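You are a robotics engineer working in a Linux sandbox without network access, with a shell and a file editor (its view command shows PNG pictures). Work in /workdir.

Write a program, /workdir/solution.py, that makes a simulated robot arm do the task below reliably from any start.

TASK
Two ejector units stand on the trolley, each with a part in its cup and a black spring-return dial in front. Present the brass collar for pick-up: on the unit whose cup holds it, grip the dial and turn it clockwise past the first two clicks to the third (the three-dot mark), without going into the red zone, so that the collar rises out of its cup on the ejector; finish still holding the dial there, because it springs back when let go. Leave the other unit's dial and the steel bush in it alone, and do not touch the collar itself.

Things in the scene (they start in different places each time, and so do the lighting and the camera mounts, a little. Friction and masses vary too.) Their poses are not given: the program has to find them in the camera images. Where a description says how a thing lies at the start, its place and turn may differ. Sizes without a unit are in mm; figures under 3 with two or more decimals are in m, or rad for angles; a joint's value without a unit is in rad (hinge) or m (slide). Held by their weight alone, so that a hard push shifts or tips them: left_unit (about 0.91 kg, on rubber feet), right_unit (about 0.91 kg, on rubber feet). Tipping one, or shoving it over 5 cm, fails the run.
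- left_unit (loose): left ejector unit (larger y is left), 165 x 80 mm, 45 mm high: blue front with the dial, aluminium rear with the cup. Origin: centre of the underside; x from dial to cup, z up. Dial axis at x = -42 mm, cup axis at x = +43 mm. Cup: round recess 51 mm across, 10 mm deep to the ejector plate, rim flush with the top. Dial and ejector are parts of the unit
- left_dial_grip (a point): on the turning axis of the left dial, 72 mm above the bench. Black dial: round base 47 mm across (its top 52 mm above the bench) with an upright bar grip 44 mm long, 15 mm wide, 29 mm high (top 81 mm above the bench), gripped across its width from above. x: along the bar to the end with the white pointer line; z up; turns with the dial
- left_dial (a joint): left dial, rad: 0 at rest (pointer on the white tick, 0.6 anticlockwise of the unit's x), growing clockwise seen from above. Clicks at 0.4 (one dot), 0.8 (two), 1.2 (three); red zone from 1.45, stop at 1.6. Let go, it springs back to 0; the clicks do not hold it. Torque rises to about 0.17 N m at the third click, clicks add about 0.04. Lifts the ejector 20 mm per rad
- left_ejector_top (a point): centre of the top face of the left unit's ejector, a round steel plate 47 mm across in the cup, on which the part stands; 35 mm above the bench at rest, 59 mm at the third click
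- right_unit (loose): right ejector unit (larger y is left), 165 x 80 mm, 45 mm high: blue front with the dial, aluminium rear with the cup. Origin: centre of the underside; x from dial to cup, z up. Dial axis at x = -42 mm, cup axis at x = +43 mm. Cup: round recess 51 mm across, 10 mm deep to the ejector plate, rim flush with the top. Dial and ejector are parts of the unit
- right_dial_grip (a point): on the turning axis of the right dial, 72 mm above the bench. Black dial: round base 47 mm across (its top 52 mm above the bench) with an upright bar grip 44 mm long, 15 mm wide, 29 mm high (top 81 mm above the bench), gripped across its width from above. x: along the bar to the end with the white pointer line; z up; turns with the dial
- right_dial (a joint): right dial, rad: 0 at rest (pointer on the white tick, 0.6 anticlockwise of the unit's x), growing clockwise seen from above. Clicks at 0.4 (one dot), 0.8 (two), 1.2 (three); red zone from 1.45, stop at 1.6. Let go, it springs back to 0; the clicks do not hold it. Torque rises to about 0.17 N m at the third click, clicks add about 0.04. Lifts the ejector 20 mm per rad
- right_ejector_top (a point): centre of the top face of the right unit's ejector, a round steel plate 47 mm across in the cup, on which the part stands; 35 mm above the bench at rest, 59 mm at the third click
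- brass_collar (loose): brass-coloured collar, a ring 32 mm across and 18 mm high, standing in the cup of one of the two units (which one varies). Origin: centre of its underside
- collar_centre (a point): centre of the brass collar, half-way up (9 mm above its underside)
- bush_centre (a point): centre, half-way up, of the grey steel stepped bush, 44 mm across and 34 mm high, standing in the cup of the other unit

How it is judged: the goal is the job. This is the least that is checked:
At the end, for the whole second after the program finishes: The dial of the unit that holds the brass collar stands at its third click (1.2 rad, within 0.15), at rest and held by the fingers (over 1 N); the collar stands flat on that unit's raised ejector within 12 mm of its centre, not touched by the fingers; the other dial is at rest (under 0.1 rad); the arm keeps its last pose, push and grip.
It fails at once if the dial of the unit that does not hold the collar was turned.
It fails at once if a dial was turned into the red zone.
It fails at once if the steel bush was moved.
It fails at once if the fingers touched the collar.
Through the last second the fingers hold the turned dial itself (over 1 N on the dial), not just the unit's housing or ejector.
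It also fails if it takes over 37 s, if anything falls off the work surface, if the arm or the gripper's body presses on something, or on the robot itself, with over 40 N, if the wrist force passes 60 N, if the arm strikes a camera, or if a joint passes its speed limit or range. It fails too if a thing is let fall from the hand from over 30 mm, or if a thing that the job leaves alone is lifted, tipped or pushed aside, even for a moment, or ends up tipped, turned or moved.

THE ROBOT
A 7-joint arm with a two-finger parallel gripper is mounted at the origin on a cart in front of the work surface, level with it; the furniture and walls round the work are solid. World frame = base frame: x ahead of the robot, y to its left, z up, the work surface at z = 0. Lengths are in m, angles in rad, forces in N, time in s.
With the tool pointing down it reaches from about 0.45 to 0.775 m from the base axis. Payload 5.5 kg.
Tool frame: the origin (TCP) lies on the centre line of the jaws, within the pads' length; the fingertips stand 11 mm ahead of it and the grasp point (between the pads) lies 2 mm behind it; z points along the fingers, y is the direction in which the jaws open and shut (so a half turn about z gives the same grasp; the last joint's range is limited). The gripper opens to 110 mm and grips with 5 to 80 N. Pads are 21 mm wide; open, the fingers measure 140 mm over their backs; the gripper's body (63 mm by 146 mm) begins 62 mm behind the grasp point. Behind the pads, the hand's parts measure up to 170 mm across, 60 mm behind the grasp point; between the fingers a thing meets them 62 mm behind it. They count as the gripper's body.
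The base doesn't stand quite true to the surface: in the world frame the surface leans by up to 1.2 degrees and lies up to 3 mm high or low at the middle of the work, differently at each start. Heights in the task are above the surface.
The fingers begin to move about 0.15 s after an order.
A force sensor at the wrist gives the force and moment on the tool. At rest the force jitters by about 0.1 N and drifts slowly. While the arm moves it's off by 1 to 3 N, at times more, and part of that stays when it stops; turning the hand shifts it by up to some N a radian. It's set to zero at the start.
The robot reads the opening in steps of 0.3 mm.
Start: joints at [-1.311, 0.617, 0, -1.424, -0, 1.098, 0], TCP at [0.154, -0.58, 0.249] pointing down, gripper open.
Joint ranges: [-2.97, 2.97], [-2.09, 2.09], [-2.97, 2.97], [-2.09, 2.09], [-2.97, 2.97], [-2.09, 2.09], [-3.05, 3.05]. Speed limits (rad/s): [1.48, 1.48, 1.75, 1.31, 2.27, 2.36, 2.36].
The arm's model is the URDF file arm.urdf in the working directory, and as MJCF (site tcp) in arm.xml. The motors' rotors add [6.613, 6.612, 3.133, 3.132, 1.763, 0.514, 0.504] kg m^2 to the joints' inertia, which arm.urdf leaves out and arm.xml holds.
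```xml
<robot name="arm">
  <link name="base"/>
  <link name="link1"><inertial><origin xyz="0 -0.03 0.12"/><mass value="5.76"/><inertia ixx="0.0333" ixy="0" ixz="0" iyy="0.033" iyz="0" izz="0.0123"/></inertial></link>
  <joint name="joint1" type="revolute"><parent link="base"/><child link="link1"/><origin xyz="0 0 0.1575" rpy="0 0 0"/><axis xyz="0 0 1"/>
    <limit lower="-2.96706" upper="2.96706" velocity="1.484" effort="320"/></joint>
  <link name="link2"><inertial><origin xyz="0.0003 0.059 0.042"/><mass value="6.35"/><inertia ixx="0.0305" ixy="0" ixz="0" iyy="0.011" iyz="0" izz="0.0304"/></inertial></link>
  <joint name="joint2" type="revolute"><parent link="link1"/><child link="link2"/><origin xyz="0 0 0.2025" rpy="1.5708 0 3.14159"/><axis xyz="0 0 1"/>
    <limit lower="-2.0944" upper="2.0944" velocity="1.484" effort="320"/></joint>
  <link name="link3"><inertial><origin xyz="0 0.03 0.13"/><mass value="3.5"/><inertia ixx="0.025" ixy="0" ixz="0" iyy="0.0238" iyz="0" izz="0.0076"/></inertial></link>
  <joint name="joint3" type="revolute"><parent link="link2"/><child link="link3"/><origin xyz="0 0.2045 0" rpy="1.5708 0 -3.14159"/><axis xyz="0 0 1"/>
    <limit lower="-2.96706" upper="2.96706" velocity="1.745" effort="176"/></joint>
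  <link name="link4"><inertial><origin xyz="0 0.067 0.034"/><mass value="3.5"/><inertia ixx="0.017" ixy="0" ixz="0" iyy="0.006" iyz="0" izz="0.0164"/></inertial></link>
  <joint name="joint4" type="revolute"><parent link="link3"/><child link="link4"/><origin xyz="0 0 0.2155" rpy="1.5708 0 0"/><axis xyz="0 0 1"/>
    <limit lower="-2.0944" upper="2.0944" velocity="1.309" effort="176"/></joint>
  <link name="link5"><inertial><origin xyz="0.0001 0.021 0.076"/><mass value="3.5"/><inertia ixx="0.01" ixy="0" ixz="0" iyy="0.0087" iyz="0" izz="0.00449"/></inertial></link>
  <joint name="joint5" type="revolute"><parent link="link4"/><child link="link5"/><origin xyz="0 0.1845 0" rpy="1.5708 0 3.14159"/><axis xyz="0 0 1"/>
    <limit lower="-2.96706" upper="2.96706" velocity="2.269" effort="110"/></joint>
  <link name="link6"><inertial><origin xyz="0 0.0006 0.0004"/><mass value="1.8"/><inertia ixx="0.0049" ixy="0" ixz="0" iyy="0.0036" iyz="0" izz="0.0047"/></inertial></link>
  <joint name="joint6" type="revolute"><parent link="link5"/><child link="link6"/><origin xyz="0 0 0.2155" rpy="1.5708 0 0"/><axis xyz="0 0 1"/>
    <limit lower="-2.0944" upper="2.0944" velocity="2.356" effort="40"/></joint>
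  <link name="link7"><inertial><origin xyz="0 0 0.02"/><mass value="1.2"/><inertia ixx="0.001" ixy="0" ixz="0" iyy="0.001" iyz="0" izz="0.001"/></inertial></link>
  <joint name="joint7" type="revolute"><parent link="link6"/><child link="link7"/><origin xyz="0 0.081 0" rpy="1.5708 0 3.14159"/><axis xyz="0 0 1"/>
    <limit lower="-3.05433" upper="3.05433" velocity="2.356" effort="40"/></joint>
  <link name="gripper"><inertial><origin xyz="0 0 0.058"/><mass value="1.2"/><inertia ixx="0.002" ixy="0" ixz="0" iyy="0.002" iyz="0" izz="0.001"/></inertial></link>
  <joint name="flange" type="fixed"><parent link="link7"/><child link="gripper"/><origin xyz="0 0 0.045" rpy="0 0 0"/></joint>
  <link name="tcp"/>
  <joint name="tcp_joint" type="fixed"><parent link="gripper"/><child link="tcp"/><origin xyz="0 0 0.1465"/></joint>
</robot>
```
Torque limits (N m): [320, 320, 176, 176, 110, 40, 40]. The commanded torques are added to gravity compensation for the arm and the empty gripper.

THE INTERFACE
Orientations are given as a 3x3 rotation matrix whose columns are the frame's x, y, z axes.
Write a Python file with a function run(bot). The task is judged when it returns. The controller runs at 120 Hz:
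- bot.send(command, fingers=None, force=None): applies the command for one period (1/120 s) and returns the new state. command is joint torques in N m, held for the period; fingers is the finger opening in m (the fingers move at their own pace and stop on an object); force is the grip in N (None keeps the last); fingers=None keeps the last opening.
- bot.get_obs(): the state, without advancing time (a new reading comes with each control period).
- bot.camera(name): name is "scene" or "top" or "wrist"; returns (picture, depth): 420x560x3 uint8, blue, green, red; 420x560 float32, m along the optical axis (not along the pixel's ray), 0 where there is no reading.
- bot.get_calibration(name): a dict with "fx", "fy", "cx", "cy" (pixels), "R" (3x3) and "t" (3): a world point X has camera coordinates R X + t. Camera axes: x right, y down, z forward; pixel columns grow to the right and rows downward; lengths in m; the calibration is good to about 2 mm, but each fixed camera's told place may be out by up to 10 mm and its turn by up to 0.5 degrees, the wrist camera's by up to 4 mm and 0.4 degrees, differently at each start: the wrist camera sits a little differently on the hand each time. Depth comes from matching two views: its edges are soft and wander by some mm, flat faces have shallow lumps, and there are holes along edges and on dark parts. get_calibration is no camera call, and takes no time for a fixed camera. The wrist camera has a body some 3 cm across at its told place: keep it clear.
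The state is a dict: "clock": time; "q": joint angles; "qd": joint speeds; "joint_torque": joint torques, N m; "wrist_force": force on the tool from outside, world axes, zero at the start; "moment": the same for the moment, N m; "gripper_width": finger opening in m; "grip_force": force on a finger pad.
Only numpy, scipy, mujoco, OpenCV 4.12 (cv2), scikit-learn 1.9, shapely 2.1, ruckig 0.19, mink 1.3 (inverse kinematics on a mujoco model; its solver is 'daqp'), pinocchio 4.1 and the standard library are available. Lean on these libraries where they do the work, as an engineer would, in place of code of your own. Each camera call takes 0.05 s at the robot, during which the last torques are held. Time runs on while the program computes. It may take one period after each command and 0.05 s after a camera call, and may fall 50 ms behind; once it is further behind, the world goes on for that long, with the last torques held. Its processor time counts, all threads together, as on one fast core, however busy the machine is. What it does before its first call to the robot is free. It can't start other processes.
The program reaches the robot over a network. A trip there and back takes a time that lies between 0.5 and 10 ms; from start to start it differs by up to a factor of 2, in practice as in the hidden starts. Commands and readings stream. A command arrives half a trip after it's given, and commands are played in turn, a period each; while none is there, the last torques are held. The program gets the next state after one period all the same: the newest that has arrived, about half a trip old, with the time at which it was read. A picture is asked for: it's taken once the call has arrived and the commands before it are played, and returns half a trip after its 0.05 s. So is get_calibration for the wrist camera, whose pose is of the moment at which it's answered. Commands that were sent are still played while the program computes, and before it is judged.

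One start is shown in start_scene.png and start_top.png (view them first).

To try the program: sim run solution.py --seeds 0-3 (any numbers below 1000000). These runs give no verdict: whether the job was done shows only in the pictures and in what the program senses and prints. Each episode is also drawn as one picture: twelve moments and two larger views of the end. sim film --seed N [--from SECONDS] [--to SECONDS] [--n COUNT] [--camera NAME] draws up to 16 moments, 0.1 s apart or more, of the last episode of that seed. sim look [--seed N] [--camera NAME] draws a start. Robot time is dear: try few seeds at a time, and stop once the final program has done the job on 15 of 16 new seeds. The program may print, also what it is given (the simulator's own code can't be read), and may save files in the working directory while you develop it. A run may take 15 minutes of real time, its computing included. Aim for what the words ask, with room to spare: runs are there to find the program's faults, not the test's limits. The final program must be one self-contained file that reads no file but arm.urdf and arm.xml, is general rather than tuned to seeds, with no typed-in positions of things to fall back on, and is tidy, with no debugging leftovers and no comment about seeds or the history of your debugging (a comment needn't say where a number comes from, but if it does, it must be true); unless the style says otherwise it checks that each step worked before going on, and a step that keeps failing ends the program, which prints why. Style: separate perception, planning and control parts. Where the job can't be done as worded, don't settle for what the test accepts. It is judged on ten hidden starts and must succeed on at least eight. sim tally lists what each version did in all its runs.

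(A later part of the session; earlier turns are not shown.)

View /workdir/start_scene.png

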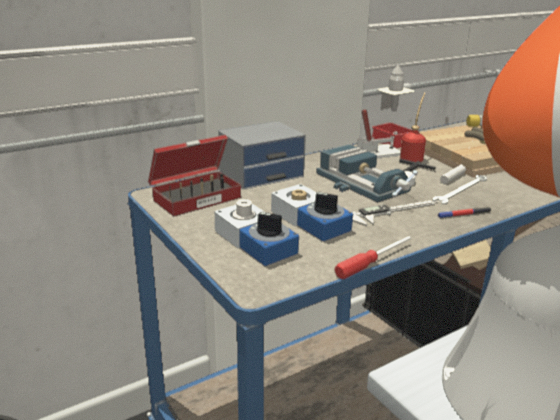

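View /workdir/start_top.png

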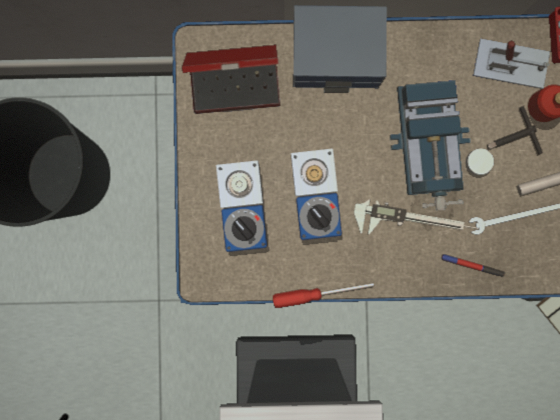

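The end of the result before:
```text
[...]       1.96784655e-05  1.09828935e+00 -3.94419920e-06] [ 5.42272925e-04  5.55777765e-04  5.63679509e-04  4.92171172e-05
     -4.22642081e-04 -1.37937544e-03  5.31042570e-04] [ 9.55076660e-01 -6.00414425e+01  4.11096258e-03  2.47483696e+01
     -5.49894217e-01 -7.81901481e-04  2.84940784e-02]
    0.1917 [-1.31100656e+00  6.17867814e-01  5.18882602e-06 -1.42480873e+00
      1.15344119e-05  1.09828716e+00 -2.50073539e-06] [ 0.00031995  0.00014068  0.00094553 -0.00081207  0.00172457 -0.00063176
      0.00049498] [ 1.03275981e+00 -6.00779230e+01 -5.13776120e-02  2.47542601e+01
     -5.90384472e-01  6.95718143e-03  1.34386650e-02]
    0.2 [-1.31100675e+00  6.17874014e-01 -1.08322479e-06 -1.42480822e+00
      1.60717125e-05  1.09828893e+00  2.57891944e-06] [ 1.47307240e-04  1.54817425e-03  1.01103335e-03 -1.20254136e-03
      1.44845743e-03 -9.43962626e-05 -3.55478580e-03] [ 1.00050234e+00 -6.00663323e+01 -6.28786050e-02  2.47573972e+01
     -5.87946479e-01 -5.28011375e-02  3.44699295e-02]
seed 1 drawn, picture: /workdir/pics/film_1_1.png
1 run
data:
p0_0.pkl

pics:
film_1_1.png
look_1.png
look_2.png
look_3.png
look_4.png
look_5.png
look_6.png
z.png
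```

```bash
cd /workdir; cat > an0.py <<'E'
import pickle,numpy as np,cv2,mujoco
np.set_printoptions(precision=4,suppress=True)
d=pickle.load(open('data/p0_0.pkl','rb'))
m=mujoco.MjModel.from_xml_path('arm.xml');D=mujoco.MjData(m);D.qpos[:]=d['obs']['q'];mujoco.mj_forward(m,D)
p=D.site_xpos[0];R=D.site_xmat[0].reshape(3,3);print(p,R,D.qfrc_bias)
for n in ('top','scene','wrist'):
    c=d[n][2];C=-c['R'].T@c['t'];print(n,C)
print(R.T@(C-p),R.T@c['R'].T)
out=[]
for n in ('top','scene','wrist'):
    im,z,c=d[n];v,u=np.mgrid[:420,:560]
    P=(np.dstack([(u-c['cx'])/c['fx']*z,(v-c['cy'])/c['fy']*z,z])-c['t'])@c['R']
    h=cv2.applyColorMap(np.clip((P[...,2]+.01)/.12*255,0,255).astype('u1'),cv2.COLORMAP_TURBO);h[z==0]=0
    out.append(np.vstack([im,h]))
cv2.imwrite('pics/z.png',np.hstack(out))
E
python an0.py
```

View /workdir/pics/z.png

View /workdir/pics/film_1_1.png

```text
[ 0.1541 -0.5796  0.248 ] [[-0.2569  0.9664  0.0002]
 [ 0.9664  0.2569 -0.0006]
 [-0.0006  0.     -1.    ]] [  0.     -60.1987  -0.4931  24.6991  -0.6359  -0.0021   0.    ]
top [0.5127 0.0405 1.3804]
scene [-0.2599  0.5787  0.5206]
wrist [ 0.1772 -0.6508  0.3742]
[-0.0748  0.0041 -0.1262] [[ 0.0009  0.9569  0.2905]
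 [-1.      0.0007  0.0006]
 [ 0.0004 -0.2905  0.9569]]
```

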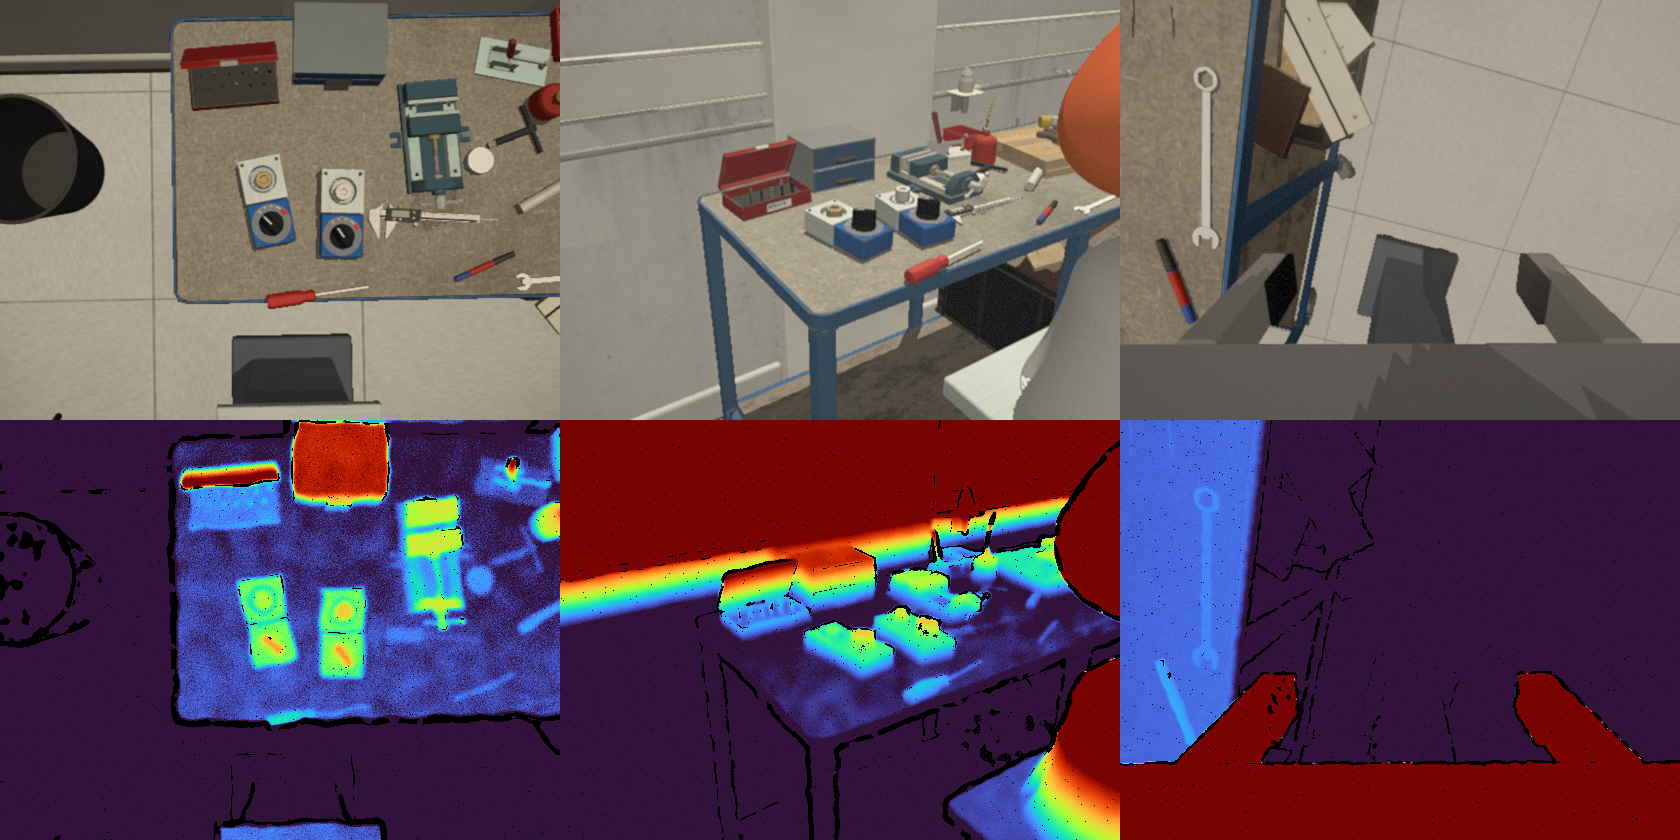

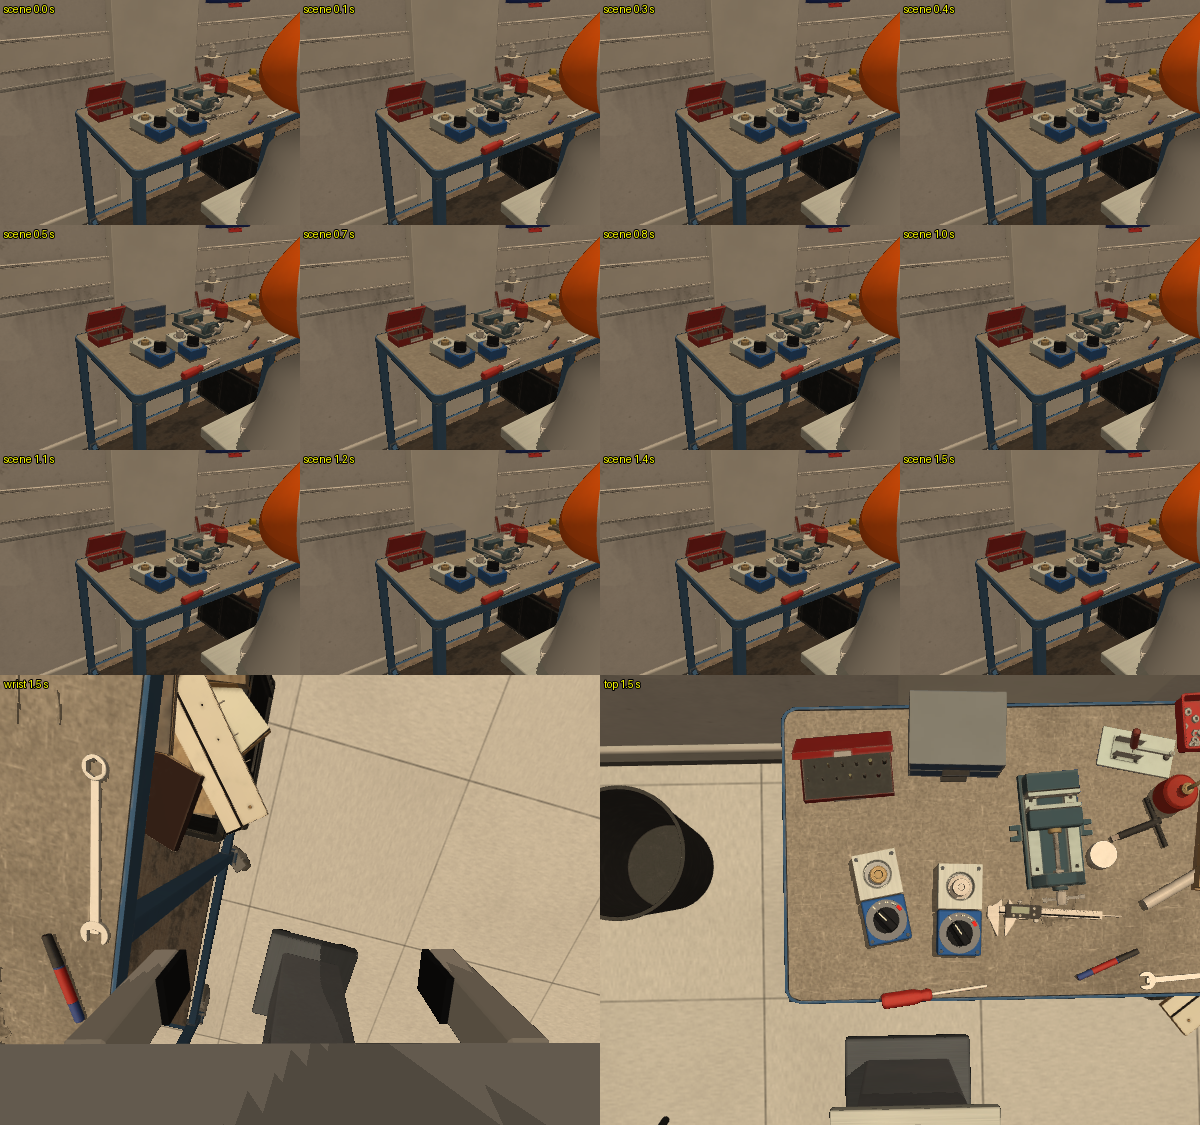

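```bash
cd /workdir; cat > probe1.py <<'E'
import numpy as np, pickle, glob, cv2, mujoco, mink
from ruckig import Ruckig, InputParameter, Trajectory
DT=1/120
m=mujoco.MjModel.from_xml_path('arm.xml');D=mujoco.MjData(m)
cfg=mink.Configuration(m)
task=mink.FrameTask('tcp','site',1.0,1.0); post=mink.PostureTask(m,np.array([0,0,.1,0,0,0,0])+1e-4); post.set_target(np.zeros(7))
def Rd(a): return np.array([[-np.cos(a),-np.sin(a),0],[-np.sin(a),np.cos(a),0],[0,0,-1.]])
def ik(p,R,q):
    cfg.update(q); task.set_target(mink.SE3.from_rotation_and_translation(mink.SO3.from_matrix(R),p))
    for i in range(60):
        v=mink.solve_ik(cfg,[task,post],1.,'daqp',damping=1e-3); cfg.integrate_inplace(v,1.)
        if np.abs(v).max()<1e-6:break
    return cfg.q.copy()
def run(bot):
    d={'views':[],'log':[]}
    im,z=bot.camera('top');c=bot.get_calibration('top');d['top']=(im,z,c)
    v,u=np.mgrid[:420,:560]
    P=(np.dstack([(u-c['cx'])/c['fx']*z,(v-c['cy'])/c['fy']*z,z])-c['t'])@c['R']
    f=im.astype(float);blue=((f[...,0]>1.6*f[...,2])&(f[...,0]>1.25*f[...,1])&(P[...,2]>.02)&(P[...,2]<.07)).astype('u1')
    cs,_=cv2.findContours(cv2.morphologyEx(blue,cv2.MORPH_CLOSE,np.ones((5,5))),0,1)
    cs=sorted(cs,key=lambda k:-cv2.contourArea(cv2.convexHull(k)))[:2]
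    (uu,vv),_,_=cv2.minAreaRect(cs[0]);p=P[int(vv),int(uu)].copy();print(p)
    S={'s':bot.get_obs(),'I':np.zeros(7)};S['q']=S['s']['q'].copy()
    M=np.zeros((7,7));w=22
    def step(q,qd,qdd,fing=None):
        s=S['s'];D.qpos[:]=s['q'];D.qvel[:]=0;mujoco.mj_forward(m,D);g=D.qfrc_bias.copy();D.qvel[:]=qd;mujoco.mj_forward(m,D);mujoco.mj_fullM(m,M,D.qM) if hasattr(D,'qM') else mujoco.mj_fullM(m,D,M)
        e=q-s['q'];S['I']+=e*DT*4
        tau=M@(qdd+w*w*(e+S['I'])+1.6*w*(qd-s['qd']))+D.qfrc_bias-g
        S['s']=bot.send(tau,fing);d['log'].append(dict(S['s'],ref=q.copy(),qdr=np.array(qd),qddr=np.array(qdd),tau=tau,model=M@qdd+D.qfrc_bias-g,g=g))
    def move(q,k=.55,fing=None):
        i=InputParameter(7);i.current_position=S['q'];i.target_position=q;i.max_velocity=k*np.array([1.48,1.48,1.75,1.31,2.27,2.36,2.36]);i.max_acceleration=[2.5]*7;i.max_jerk=[10]*7
        t=Trajectory(7);Ruckig(7).calculate(i,t)
        for tt in np.arange(0,t.duration+.5,DT): step(*map(np.array,t.at_time(min(tt,t.duration))),fing)
        S['q']=q
    def look():
        im,z=bot.camera('wrist');c=bot.get_calibration('wrist');d['views'].append((im,z,c,bot.get_obs(),S['s']))
        S['s']=bot.get_obs()
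    q=S['q'].copy();q[0]=0
    q=ik(np.r_[p[:2],.25],Rd(0),q);print(q);move(q,fing=.06);look()
    q=ik(np.r_[p[:2],.125],Rd(0),q);print(q);move(q);look()
    for a in (-1.5,1.5,.6):
        q=ik(np.r_[p[:2],.125],Rd(a),q);print(q);move(q);look()
    pickle.dump(d,open('data/p1_%d.pkl'%len(glob.glob('data/p1_*')),'wb'))
E
python -c "
import mujoco;print(mujoco.__version__,mujoco.mj_fullM.__doc__)
import probe1,numpy as np,pickle,time
q=np.array([0,.617,0,-1.424,0,1.098,0]);t=time.time()
print(probe1.ik(np.array([.46,0.1,.125]),probe1.Rd(.6),q),time.time()-t)
d=pickle.load(open('data/p0_0.pkl','rb'))
for n in ('top','scene'):
  im,z,c=d[n];v,u=np.mgrid[:420,:560]
  P=(np.dstack([(u-c['cx'])/c['fx']*z,(v-c['cy'])/c['fy']*z,z])-c['t'])@c['R'];P=P[z>0]
  r=np.hypot(P[:,0],P[:,1])
  for a,b in((.35,.5),(.5,.6),(.6,.7),(.7,.8),(.8,.9)):
    k=(r>a)&(r<b)&(P[:,0]>.3)&(P[:,2]<.4);print(n,a,b,P[k][P[k][:,2].argmax()])
"
```

```text
3.10.0 mj_fullM(m: mujoco._structs.MjModel, d: mujoco._structs.MjData, dst: typing.Annotated[numpy.typing.NDArray[numpy.float64], "[m, n]", "flags.writeable", "flags.c_contiguous"]) -> None

Convert sparse inertia matrix into full (i.e. dense) matrix.

[ 2.14059812e-01  5.68424670e-01  6.32507353e-07 -1.91503289e+00
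 -8.18244013e-06  6.58132448e-01 -3.85935292e-01] 0.005961894989013672
top 0.35 0.5 [0.48744052 0.04764711 0.08169975]
top 0.5 0.6 [0.50419361 0.06380195 0.08074488]
top 0.6 0.7 [ 0.56674537 -0.2487944   0.06492302]
top 0.7 0.8 [0.79615109 0.05040337 0.12794816]
top 0.8 0.9 [0.78244414 0.19367386 0.12947379]
scene 0.35 0.5 [ 0.32069913 -0.21432891  0.25429782]
scene 0.5 0.6 [ 0.35694996 -0.36393931  0.37524456]
scene 0.6 0.7 [ 0.46894292 -0.41402811  0.18456895]
scene 0.7 0.8 [ 0.56378684 -0.54195424  0.14593846]
scene 0.8 0.9 [ 0.52224784 -0.6157958   0.33852187]
```

```bash
cd /workdir; sed -i "s/mujoco.mj_fullM(m,M,D.qM) if hasattr(D,'qM') else //" probe1.py; sim run probe1.py --seeds 1; cat > an1.py <<'E'
import pickle,numpy as np,cv2,sys
d=pickle.load(open('data/p1_0.pkl','rb'))
out=[]
for im,z,c,o,o2 in d['views']:
    v,u=np.mgrid[:420,:560]
    P=(np.dstack([(u-c['cx'])/c['fx']*z,(v-c['cy'])/c['fy']*z,z])-c['t'])@c['R']
    h=cv2.applyColorMap(np.clip((P[...,2]+.01)/.12*255,0,255).astype('u1'),cv2.COLORMAP_TURBO);h[z==0]=0
    out.append(im)
    if len(out)==2:hh=h
out.append(hh)
cv2.imwrite('pics/z.png',np.vstack([np.hstack(out[:3]),np.hstack(out[3:])]))
E
python an1.py; python -c "import matplotlib"
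```

View /workdir/pics/z.png

```text
seed 1: ran (13.67 s, 0.08 s of it while the program computed)
  peaks (forces smoothed over 0.04 s; joint_speed as a share of its limit): {'wrist_N': 3.47, 'joint_speed': 0.55}
  printed:
    [ 0.47213514 -0.06983217  0.07305453]
    [-1.46843066e-01  3.64945782e-01 -2.31576261e-07 -1.81796149e+00
     -4.46834257e-06  9.58682727e-01 -1.46839976e-01]
    [-1.46842744e-01  5.78549164e-01 -9.09295006e-09 -1.89553495e+00
     -7.38678835e-06  6.67505888e-01 -1.46839072e-01]
    [-1.46841833e-01  5.78549166e-01 -1.25985737e-06 -1.89553495e+00
     -6.23544073e-06  6.67505892e-01  1.35315987e+00]
    [-1.46843772e-01  5.78549166e-01  1.38975991e-06 -1.89553495e+00
     -8.67086869e-06  6.67505892e-01 -1.64683790e+00]
    [-1.46842992e-01  5.78549166e-01  3.43391173e-07 -1.89553495e+00
     -7.71483355e-06  6.67505892e-01 -7.46838761e-01]
seed 1 drawn, picture: /workdir/pics/film_2_1.png
1 run
Traceback (most recent call last):
  File "<string>", line 1, in <module>
    import matplotlib
ModuleNotFoundError: No module named 'matplotlib'
```

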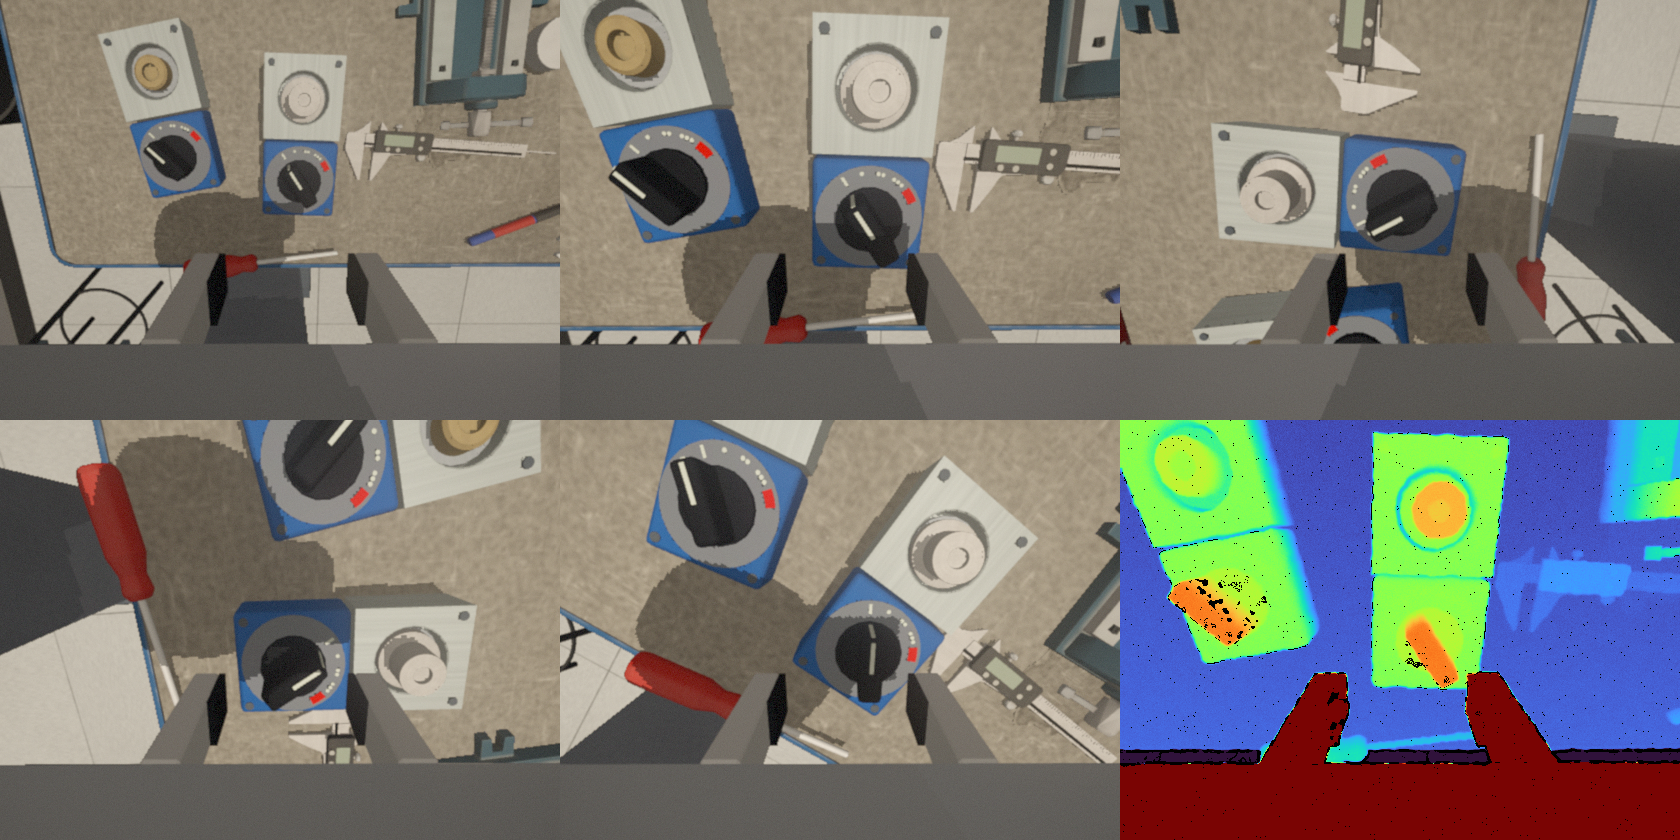

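```bash
cd /workdir; cat > an2.py <<'E'
import pickle,numpy as np,cv2,sys
np.set_printoptions(precision=4,suppress=True,linewidth=200)
d=pickle.load(open('data/p1_0.pkl','rb'))
out=[]
for im,z,c,o,o2 in d['views']:
    v,u=np.mgrid[:420,:560]
    P=(np.dstack([(u-c['cx'])/c['fx']*z,(v-c['cy'])/c['fy']*z,z])-c['t'])@c['R']
    k=(z>0)&(np.hypot(P[...,0]-.52,P[...,1]+.07)<.09)&(abs(P[...,2]-.046)<.005)
    Q=P[k];A=np.c_[Q[:,:2]-[.47,-.07],np.ones(len(Q))]
    for i in range(5):
        w=np.ones(len(Q),bool) if i==0 else abs(A@x-Q[:,2])<.001
        x=np.linalg.lstsq(A[w],Q[w,2],rcond=None)[0]
    print(x,(A@x-Q[:,2])[w].std(), o['q']-o2['q'],o['clock']-o2['clock'])
    a,b=np.mgrid[:760,:440];X=.61-a*.00025;Y=-.015-b*.00025;W=np.dstack([X,Y,x[2]+x[0]*(X-.47)+x[1]*(Y+.07)])@c['R'].T+c['t']
    out.append(cv2.remap(im,(W[...,0]/W[...,2]*c['fx']+c['cx']).astype('f4'),(W[...,1]/W[...,2]*c['fy']+c['cy']).astype('f4'),cv2.INTER_CUBIC))
cv2.imwrite('pics/z.png',np.hstack(out[1:]))
L=d['log']
for l in L[::20]:
    print('%.2f'%l['clock'],(1000*(l['ref']-l['q'])).round(2),l['qdr'].round(2),(l['tau']-l['model']).round(1),l['wrist_force'].round(1),l['moment'].round(2))
E
python an2.py
```

View /workdir/pics/z.png

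```text
[ 0.0053 -0.0027  0.0466] 0.000539222595009644 [-0.     -0.0001  0.      0.     -0.     -0.0001 -0.0001] 0.04999999999999982
[ 0.0068 -0.0043  0.046 ] 0.0005273706425147994 [-0.0002  0.     -0.0001  0.0001 -0.0002  0.0001  0.    ] 0.05830000000000002
[ 0.0105 -0.0039  0.0459] 0.0005278980925861654 [-0.     -0.0001  0.0001 -0.      0.0001 -0.0001  0.    ] 0.04999999999999982
[ 0.0063 -0.0101  0.046 ] 0.000527969882659858 [-0.      0.      0.      0.0001  0.0001 -0.0001 -0.    ] 0.05000000000000071
[ 0.0054 -0.006   0.046 ] 0.000528758319776299 [-0.0001  0.     -0.      0.      0.      0.0001 -0.    ] 0.05000000000000071
0.06 [0.   0.   0.   0.   0.   0.   0.01] [0. 0. 0. 0. 0. 0. 0.] [-0.2  0.1 -0.1 -0.   0.  -0.  -0. ] [0.2 0.  0.1] [ 0.   -0.01 -0.  ]
0.23 [-1.14  0.98  0.02  1.12  0.01  0.63  0.66] [ 0.14 -0.12 -0.   -0.14 -0.   -0.08 -0.08] [ 0.7  0.5  0.  -0.5  0.   0.  -0. ] [-1.4 -2.   0.1] [-0.1   0.15  0.01]
0.39 [-4.31  1.13 -0.09  1.89 -0.04  0.53  0.57] [ 0.52 -0.14 -0.   -0.23 -0.   -0.08 -0.08] [ 1.6 -0.6 -0.1 -0.3 -0.1 -0.1 -0.1] [-3.8 -1.5  1.4] [-0.07  0.2  -0.02]
0.56 [-6.38  1.16 -0.21  1.79 -0.05  0.61  0.63] [ 0.79 -0.14 -0.   -0.23 -0.   -0.08 -0.08] [ 2.7 -0.2 -0.5 -0.5  0.1 -0.1 -0. ] [1.3 0.6 1.9] [-0.06  0.03 -0.  ]
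0.72 [-6.55  1.19 -0.11  1.89 -0.04  0.6   0.66] [ 0.81 -0.14 -0.   -0.23 -0.   -0.08 -0.08] [ 2.3  0.1 -0.3 -0.7  0.1 -0.   0. ] [ 0.5 -0.6 -3.2] [-0.06 -0.05 -0.01]
0.89 [-6.66  1.17 -0.04  1.87  0.03  0.62  0.65] [ 0.81 -0.14 -0.   -0.23 -0.   -0.08 -0.08] [ 3.2 -0.8 -0.2 -0.7 -0.1  0.  -0. ] [ 0.7 -0.8  0.2] [-0.03 -0.05 -0.02]
1.06 [-6.72  1.2  -0.01  1.94  0.01  0.65  0.68] [ 0.81 -0.14 -0.   -0.23 -0.   -0.08 -0.08] [ 3.7 -0.1  0.3 -0.4  0.1 -0.  -0.1] [-0.8 -0.5  1. ] [-0.   -0.07 -0.02]
1.23 [-6.77  1.15  0.    1.94 -0.01  0.63  0.67] [ 0.81 -0.14 -0.   -0.23 -0.   -0.08 -0.08] [ 3.7 -0.5  0.1 -0.4  0.1 -0.  -0. ] [0.  0.7 0.3] [-0.02 -0.06 -0.01]
1.39 [-6.73  1.2  -0.01  1.93 -0.02  0.65  0.66] [ 0.81 -0.14 -0.   -0.23 -0.   -0.08 -0.08] [ 3.   0.7  0.  -0.6 -0.1 -0.  -0.1] [ 2.6  1.7 -0.3] [-0.02 -0.05 -0.03]
1.56 [-6.62  1.25 -0.    1.93  0.01  0.63  0.68] [ 0.79 -0.14 -0.   -0.23 -0.   -0.08 -0.08] [ 3.4 -0.3  0.3 -0.1 -0.2 -0.  -0.1] [0.8 2.1 0.3] [ 0.06 -0.08 -0.02]
1.73 [-4.45  1.21  0.02  1.93  0.03  0.62  0.67] [ 0.53 -0.14 -0.   -0.23 -0.   -0.08 -0.08] [ 2.4 -0.9 -0.1 -0.4  0.  -0.1 -0. ] [-0.   3.7 -0.2] [ 0.19 -0.06 -0.01]
1.89 [-1.34  1.01  0.14  1.23  0.05  0.59  0.7 ] [ 0.15 -0.12 -0.   -0.14 -0.   -0.08 -0.08] [ 0.8  0.2 -0.1  0.1  0.  -0.1 -0. ] [-0.7  3.3  0.6] [ 0.14  0.07 -0.03]
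2.06 [-0.23 -0.05  0.16  0.03  0.02  0.02 -0.  ] [ 0. -0. -0. -0. -0. -0. -0.] [ 0.5 -0.8  0.3 -0.1  0.1 -0.  -0. ] [ 0.3  1.2 -0.2] [ 0.    0.03 -0.05]
2.23 [-0.22  0.07  0.03  0.1  -0.    0.1   0.03] [0. 0. 0. 0. 0. 0. 0.] [ 0.   0.  -0.3  0.3  0.  -0.  -0.1] [ 0.7  1.6 -0.1] [ 0.03 -0.   -0.01]
2.39 [-0.12  0.04  0.01  0.06  0.01  0.05  0.03] [0. 0. 0. 0. 0. 0. 0.] [-0.1  0.1  0.1  0.  -0.2  0.  -0. ] [0.3 1.4 0. ] [ 0.01 -0.02 -0.01]
2.56 [-0.01 -0.01  0.    0.02 -0.02 -0.   -0.01] [0. 0. 0. 0. 0. 0. 0.] [-0.2 -0.4 -0.   0.1 -0.  -0.  -0. ] [ 0.4  1.6 -0. ] [ 0.   -0.01 -0.01]
2.77 [-0.02 -1.01  0.01  0.8   0.01  1.   -0.04] [ 0.    0.13  0.   -0.09 -0.   -0.13  0.  ] [-0.5  0.6 -0.2 -0.3 -0.  -0.1 -0. ] [-0.3  1.4  3.2] [-0.01  0.01 -0.02]
2.94 [-0.03 -2.95  0.02  0.82 -0.01  3.65 -0.03] [ 0.    0.34  0.   -0.1  -0.   -0.46  0.  ] [ 0.7  0.5 -0.1  0.  -0.1 -0.2 -0. ] [-0.8  0.9  1.2] [-0.    0.   -0.02]
3.11 [-0.04 -2.91 -0.    0.82 -0.01  4.65  0.02] [ 0.    0.36  0.   -0.1  -0.   -0.6   0.  ] [-0.4  1.1 -0.2 -0.1 -0.  -0.3 -0. ] [ 1.2  0.5 -0.3] [ 0.03 -0.02 -0.03]
3.27 [ 0.01 -2.78  0.    0.78  0.01  3.57 -0.02] [ 0.    0.34  0.   -0.1  -0.   -0.45  0.  ] [ 0.   1.2  0.1 -0.5 -0.  -0.2  0. ] [ 1.9  1.5 -1.3] [-0.01 -0.04 -0.02]
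3.44 [-0.02 -0.92  0.    0.76 -0.    0.96 -0.  ] [ 0.    0.12  0.   -0.09 -0.   -0.12  0.  ] [ 0.4  1.2  0.1  0.   0.1 -0.1 -0. ] [ 0.2  1.1 -0.8] [ 0.02  0.05 -0.02]
3.61 [ 0.05  0.01 -0.   -0.03  0.    0.33  0.04] [0. 0. 0. 0. 0. 0. 0.] [ 0.3  0.3 -0.2 -0.  -0.  -0.  -0. ] [ 0.8  1.8 -0.2] [-0.    0.   -0.03]
3.77 [-0.05 -0.14 -0.02  0.01 -0.01  0.23 -0.04] [0. 0. 0. 0. 0. 0. 0.] [-0.5  0.1 -0.3  0.   0.1 -0.  -0. ] [ 0.9  1.7 -0.1] [-0.   -0.02 -0.02]
3.94 [ 0.   -0.04 -0.03  0.05 -0.01  0.12  0.06] [0. 0. 0. 0. 0. 0. 0.] [ 0.5 -0.3 -0.   0.3  0.1 -0.   0. ] [ 0.7  1.8 -0.3] [ 0.01 -0.01 -0.03]
4.17 [ 0.25 -0.08  0.12 -0.1   0.26 -0.07 -0.08] [ 0.  0. -0.  0.  0.  0.  0.] [ 1.3 -0.8  0.7 -0.3  0.5 -0.  -0. ] [ 0.3  0.8 -0.5] [-0.04  0.01 -0.04]
4.33 [-0.05  0.02 -0.02  0.02 -0.05  0.01 -1.21] [ 0.    0.   -0.    0.    0.    0.    0.15] [ 0.2  0.1 -0.2 -0.1 -0.  -0.   0.1] [0.2 1.4 0.2] [ 0.01  0.01 -0.02]
4.50 [-0.04  0.02  0.01  0.04 -0.07  0.06 -4.29] [ 0.    0.   -0.    0.    0.    0.    0.54] [ 0.  -0.7  0.   0.3 -0.  -0.   0.2] [0.7 1.4 0.7] [-0.01 -0.01 -0.01]
4.67 [-0.    0.   -0.01 -0.03 -0.01 -0.01 -7.47] [ 0.    0.   -0.    0.    0.    0.    0.96] [-0.1  0.2  0.2 -0.1 -0.  -0.   0.4] [ 1.1  0.6 -0.5] [-0.01 -0.   -0.01]
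4.83 [-0.    0.01  0.01  0.05 -0.02  0.02 -9.91] [ 0.    0.   -0.    0.    0.    0.    1.25] [ 0.1 -0.9  0.2  0.1 -0.   0.   0.5] [0.6 1.1 0.3] [ 0.    0.   -0.02]
5.00 [ -0.01   0.01   0.    -0.04   0.03  -0.04 -10.34] [ 0.   0.  -0.   0.   0.   0.   1.3] [-0.6 -0.4 -0.2 -0.   0.2 -0.   0.5] [-0.4  0.1  0.8] [ 0.02  0.01 -0.02]
5.17 [ -0.02  -0.03   0.01  -0.    -0.03   0.03 -10.59] [ 0.   0.  -0.   0.   0.   0.   1.3] [-0.7 -0.  -0.2  0.2 -0.1  0.   0.5] [0.1 0.3 0.3] [ 0.02  0.02 -0.02]
5.33 [  0.     0.03  -0.01   0.02   0.01   0.04 -10.75] [ 0.   0.  -0.   0.   0.   0.   1.3] [-0.1  0.4  0.1 -0.2 -0.   0.   0.5] [-0.4 -0.1 -0.1] [-0.    0.02 -0.  ]
5.50 [ 0.03  0.02  0.    0.03 -0.02  0.03 -9.35] [ 0.    0.   -0.    0.    0.    0.    1.12] [ 0.2  0.4 -0.1  0.3 -0.  -0.   0.4] [-0.1 -0.2  0. ] [ 0.01  0.02 -0.01]
5.67 [-0.01 -0.01 -0.01 -0.01 -0.01 -0.03 -6.28] [ 0.    0.   -0.    0.    0.    0.    0.73] [-0.1 -0.1  0.2  0.4  0.1 -0.   0.3] [ 0.3 -0.3 -0.1] [ 0.   -0.   -0.02]
5.83 [-0.02  0.02 -0.    0.01  0.    0.02 -3.1 ] [ 0.    0.   -0.    0.    0.    0.    0.31] [ 0.2 -0.4  0.1 -0.2  0.1  0.   0.1] [ 0.3 -0.   0.3] [ 0.   -0.02  0.  ]
6.00 [-0.01 -0.05 -0.01  0.03  0.03 -0.   -0.94] [ 0.    0.   -0.    0.    0.    0.    0.03] [ 0.2 -0.5  0.   0.1 -0.   0.   0. ] [-0.8 -0.3  0.2] [-0.02 -0.    0.01]
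6.17 [-0.02 -0.01  0.01 -0.04 -0.    0.01 -0.45] [0. 0. 0. 0. 0. 0. 0.] [-0.  -0.8  0.   0.3  0.  -0.   0. ] [-0.3  0.   0.1] [ 0.   -0.    0.01]
6.33 [ 0.04  0.02 -0.05 -0.02 -0.   -0.02 -0.2 ] [0. 0. 0. 0. 0. 0. 0.] [-0.3 -0.5 -0.3  0.   0.1  0.   0. ] [-0.5  0.6 -0. ] [ 0.02 -0.   -0.01]
6.50 [-0.   -0.01  0.04  0.02  0.01  0.01 -0.09] [0. 0. 0. 0. 0. 0. 0.] [-0.3  0.3  0.   0.1  0.1  0.  -0. ] [-0.3  0.   0.2] [-0.   -0.01  0.01]
6.72 [ 0.06  0.04 -0.06  0.01 -0.02  0.01  0.22] [-0.    0.    0.   -0.   -0.    0.   -0.03] [ 1.   0.2  0.1 -0.1  0.  -0.  -0. ] [-0.6 -0.1  0.1] [-0.    0.    0.01]
6.88 [-0.05 -0.05  0.09 -0.    0.01 -0.03  2.52] [-0.    0.    0.   -0.   -0.    0.   -0.31] [ 0.2  0.2  0.2 -0.  -0.1  0.  -0.1] [ 0.3  0.1 -0.1] [-0.02  0.01 -0.01]
7.05 [-0.01  0.02  0.03 -0.   -0.02  0.01  5.68] [-0.    0.    0.   -0.   -0.    0.   -0.73] [ 0.2 -0.2 -0.1 -0.2 -0.1 -0.  -0.3] [ 0.6  0.  -0.7] [-0.02  0.   -0.03]
7.22 [ 0.01  0.   -0.01 -0.01 -0.01 -0.04  8.81] [-0.    0.    0.   -0.   -0.    0.   -1.13] [-0.4 -0.5 -0.1  0.1 -0.1  0.  -0.4] [ 0.7  0.8 -0.6] [ 0.01 -0.02 -0.01]
7.38 [-0.02 -0.01  0.02  0.01 -0.02 -0.05 10.24] [-0.   0.   0.  -0.  -0.   0.  -1.3] [-0.6 -0.2 -0.2  0.1 -0.1 -0.  -0.6] [-0.6  0.   0.1] [ 0.    0.01 -0.  ]
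7.55 [ 0.02 -0.05  0.01  0.01  0.01  0.06 10.46] [-0.   0.   0.  -0.  -0.   0.  -1.3] [ 0.  -0.4  0.3  0.1  0.  -0.  -0.5] [-0.1 -0.4  0. ] [ 0.01 -0.01  0.  ]
7.72 [ 0.01  0.01 -0.04  0.02  0.01  0.   10.68] [-0.   0.   0.  -0.  -0.   0.  -1.3] [ 0.4  0.5 -0.2 -0.2  0.  -0.  -0.6] [0.7 0.6 0.8] [-0.01 -0.   -0.  ]
7.88 [ 0.03  0.03  0.02 -0.06  0.01  0.02 10.77] [-0.   0.   0.  -0.  -0.   0.  -1.3] [ 0.1  0.6  0.1 -0.3 -0.1  0.  -0.6] [ 0.7  1.  -0.2] [-0.01 -0.02 -0.02]
8.05 [-0.05  0.01  0.01  0.   -0.01 -0.   10.78] [-0.   0.   0.  -0.  -0.   0.  -1.3] [-0.4  0.7  0.  -0.  -0.   0.  -0.6] [-0.6  2.2 -0.7] [-0.01  0.   -0.01]
8.22 [ 0.03 -0.02  0.    0.01 -0.01 -0.02 10.81] [-0.   0.   0.  -0.  -0.   0.  -1.3] [ 0.3 -0.3 -0.1 -0.3 -0.1  0.  -0.6] [ 0.7  2.2 -1.3] [ 0.01  0.   -0.02]
8.38 [-0.01 -0.01 -0.03 -0.03  0.01 -0.02 10.82] [-0.   0.   0.  -0.  -0.   0.  -1.3] [-0.3 -0.6 -0.1 -0.   0.  -0.  -0.6] [0.1 1.5 0.9] [-0.    0.01 -0.03]
8.55 [ 0.02  0.04 -0.03  0.04 -0.02 -0.   10.81] [-0.   0.   0.  -0.  -0.   0.  -1.3] [-0.4  0.  -0.2  0.1 -0.2  0.  -0.6] [-0.3  2.6  0.1] [ 0.02  0.01 -0.03]
8.72 [-0.   -0.01  0.01 -0.01 -0.03  0.03 10.83] [-0.   0.   0.  -0.  -0.   0.  -1.3] [ 0.1  0.3 -0.3  0.1 -0.   0.  -0.6] [-0.4  2.1 -0.6] [ 0.01  0.   -0.01]
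8.88 [-0.04  0.02  0.04  0.01 -0.01  0.   10.79] [-0.   0.   0.  -0.  -0.   0.  -1.3] [-0.4  0.4 -0.1 -0.1 -0.1  0.  -0.6] [-0.4  1.3 -0.3] [ 0.02 -0.01 -0.03]
9.05 [ 0.   -0.03  0.    0.    0.02  0.02 10.38] [-0.    0.    0.   -0.   -0.    0.   -1.24] [ 0.1 -0.6 -0.1 -0.1 -0.1  0.  -0.5] [ 0.6  2.  -0.4] [ 0.01  0.01 -0.02]
9.22 [ 0.01  0.03 -0.    0.    0.02  0.01  7.87] [-0.    0.    0.   -0.   -0.    0.   -0.93] [-1.2 -0.2 -0.4  0.1  0.  -0.  -0.4] [-0.3  2.2  0.7] [ 0.01 -0.   -0.02]
9.38 [-0.    0.01  0.01  0.02 -0.04  0.01  4.7 ] [-0.    0.    0.   -0.   -0.    0.   -0.51] [-0.3 -0.1 -0.   0.  -0.   0.  -0.3] [-1.6  1.6 -0.1] [ 0.01 -0.01 -0.02]
9.55 [-0.    0.01 -0.   -0.01 -0.01 -0.03  1.69] [-0.    0.    0.   -0.   -0.    0.   -0.13] [-1.  -0.3 -0.1  0.  -0.1 -0.  -0.1] [-0.6  2.4  0.3] [ 0.03 -0.02 -0.02]
9.72 [-0.02  0.   -0.01 -0.01  0.02 -0.03  0.53] [0. 0. 0. 0. 0. 0. 0.] [-0.1 -0.2 -0.1  0.1 -0.1 -0.  -0. ] [-0.7  2.   0.2] [-0.    0.   -0.01]
9.88 [-0.03  0.03  0.03 -0.   -0.01  0.01  0.32] [0. 0. 0. 0. 0. 0. 0.] [-0.1  0.3 -0.  -0.1  0.   0.  -0. ] [-0.8  2.   0.2] [ 0.    0.01 -0.02]
10.05 [ 0.03 -0.02 -0.02  0.    0.03 -0.02  0.13] [0. 0. 0. 0. 0. 0. 0.] [-0.5  0.5 -0.1 -0.   0.  -0.1  0.1] [-0.9  2.2  0.4] [ 0.01  0.   -0.03]
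10.27 [ 0.04 -0.03 -0.08 -0.09 -0.04  0.09  0.12] [0. 0. 0. 0. 0. 0. 0.] [ 0.4 -0.5 -0.2 -0.6 -0.1  0.   0.1] [-0.4  1.8  0.2] [ 0.02 -0.01 -0.02]
10.43 [ 0.   -0.05  0.01  0.08 -0.01 -0.01 -1.14] [ 0.   -0.   -0.    0.    0.   -0.    0.14] [ 0.3 -1.   0.2  0.5  0.1 -0.   0. ] [-0.9  2.   0.5] [ 0.01  0.03 -0.01]
10.60 [-0.01  0.04  0.01  0.02  0.02 -0.02 -4.12] [ 0.   -0.   -0.    0.    0.   -0.    0.52] [-0.2  0.1 -0.2 -0.  -0.1 -0.   0.2] [ 0.4  1.8 -0.2] [ 0.01  0.01 -0.02]
10.77 [-0.02 -0.01  0.02  0.02  0.   -0.02 -7.31] [ 0.   -0.   -0.    0.    0.   -0.    0.94] [-0.1  0.  -0.2  0.2  0.   0.   0.4] [-1.4  2.4 -0.5] [ 0.01  0.   -0.03]
10.93 [-0.02 -0.01  0.02 -0.01 -0.04  0.01 -9.41] [ 0.   -0.   -0.    0.    0.   -0.    1.19] [ 0.5 -0.2  0.1  0.  -0.1  0.   0.5] [0.  2.2 1. ] [ 0.02 -0.02 -0.03]
11.10 [ 0.02  0.   -0.02  0.04 -0.03  0.03 -9.35] [ 0.   -0.   -0.    0.    0.   -0.    1.17] [ 0.  -0.1 -0.1 -0.2 -0.1  0.   0.5] [-0.6  1.7  0.3] [ 0.   -0.02 -0.04]
11.27 [-0.    0.03  0.02  0.02  0.05 -0.05 -7.25] [ 0.   -0.   -0.    0.    0.   -0.    0.88] [ 0.   0.1 -0.2  0.  -0.  -0.   0.4] [ 0.2  2.  -0. ] [ 0.03  0.02 -0.04]
11.43 [-0.03 -0.02  0.03 -0.02  0.02  0.06 -4.14] [ 0.   -0.   -0.    0.    0.   -0.    0.46] [-0.1 -0.8  0.3  0.2  0.1  0.   0.2] [-0.5  1.3 -0.5] [ 0.01  0.01 -0.03]
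11.60 [-0.02  0.02 -0.01 -0.01 -0.03 -0.03 -1.38] [ 0.  -0.  -0.   0.   0.  -0.   0.1] [ 0.7 -0.2  0.1  0.1  0.1 -0.   0.1] [-0.2  2.  -0.1] [ 0.02 -0.   -0.04]
11.77 [ 0.03 -0.    0.02  0.    0.05 -0.01 -0.52] [ 0.  0.  0.  0.  0.  0. -0.] [-0.5  0.3  0.   0.1  0.2 -0.  -0. ] [ 0.   1.7 -0.3] [ 0.02  0.   -0.03]
11.93 [ 0.01 -0.01 -0.01 -0.01 -0.01  0.03 -0.31] [ 0.  0.  0.  0.  0.  0. -0.] [ 0.   0.3  0.1  0.1 -0.1  0.   0. ] [ 0.1  1.6 -0.1] [ 0.01  0.01 -0.02]
12.10 [ 0.01  0.04  0.02  0.01  0.02 -0.05 -0.08] [ 0.  0.  0.  0.  0.  0. -0.] [ 0.5  0.1  0.1  0.  -0.  -0.   0. ] [ 0.3  1.9 -0.3] [ 0.02 -0.01 -0.05]
```

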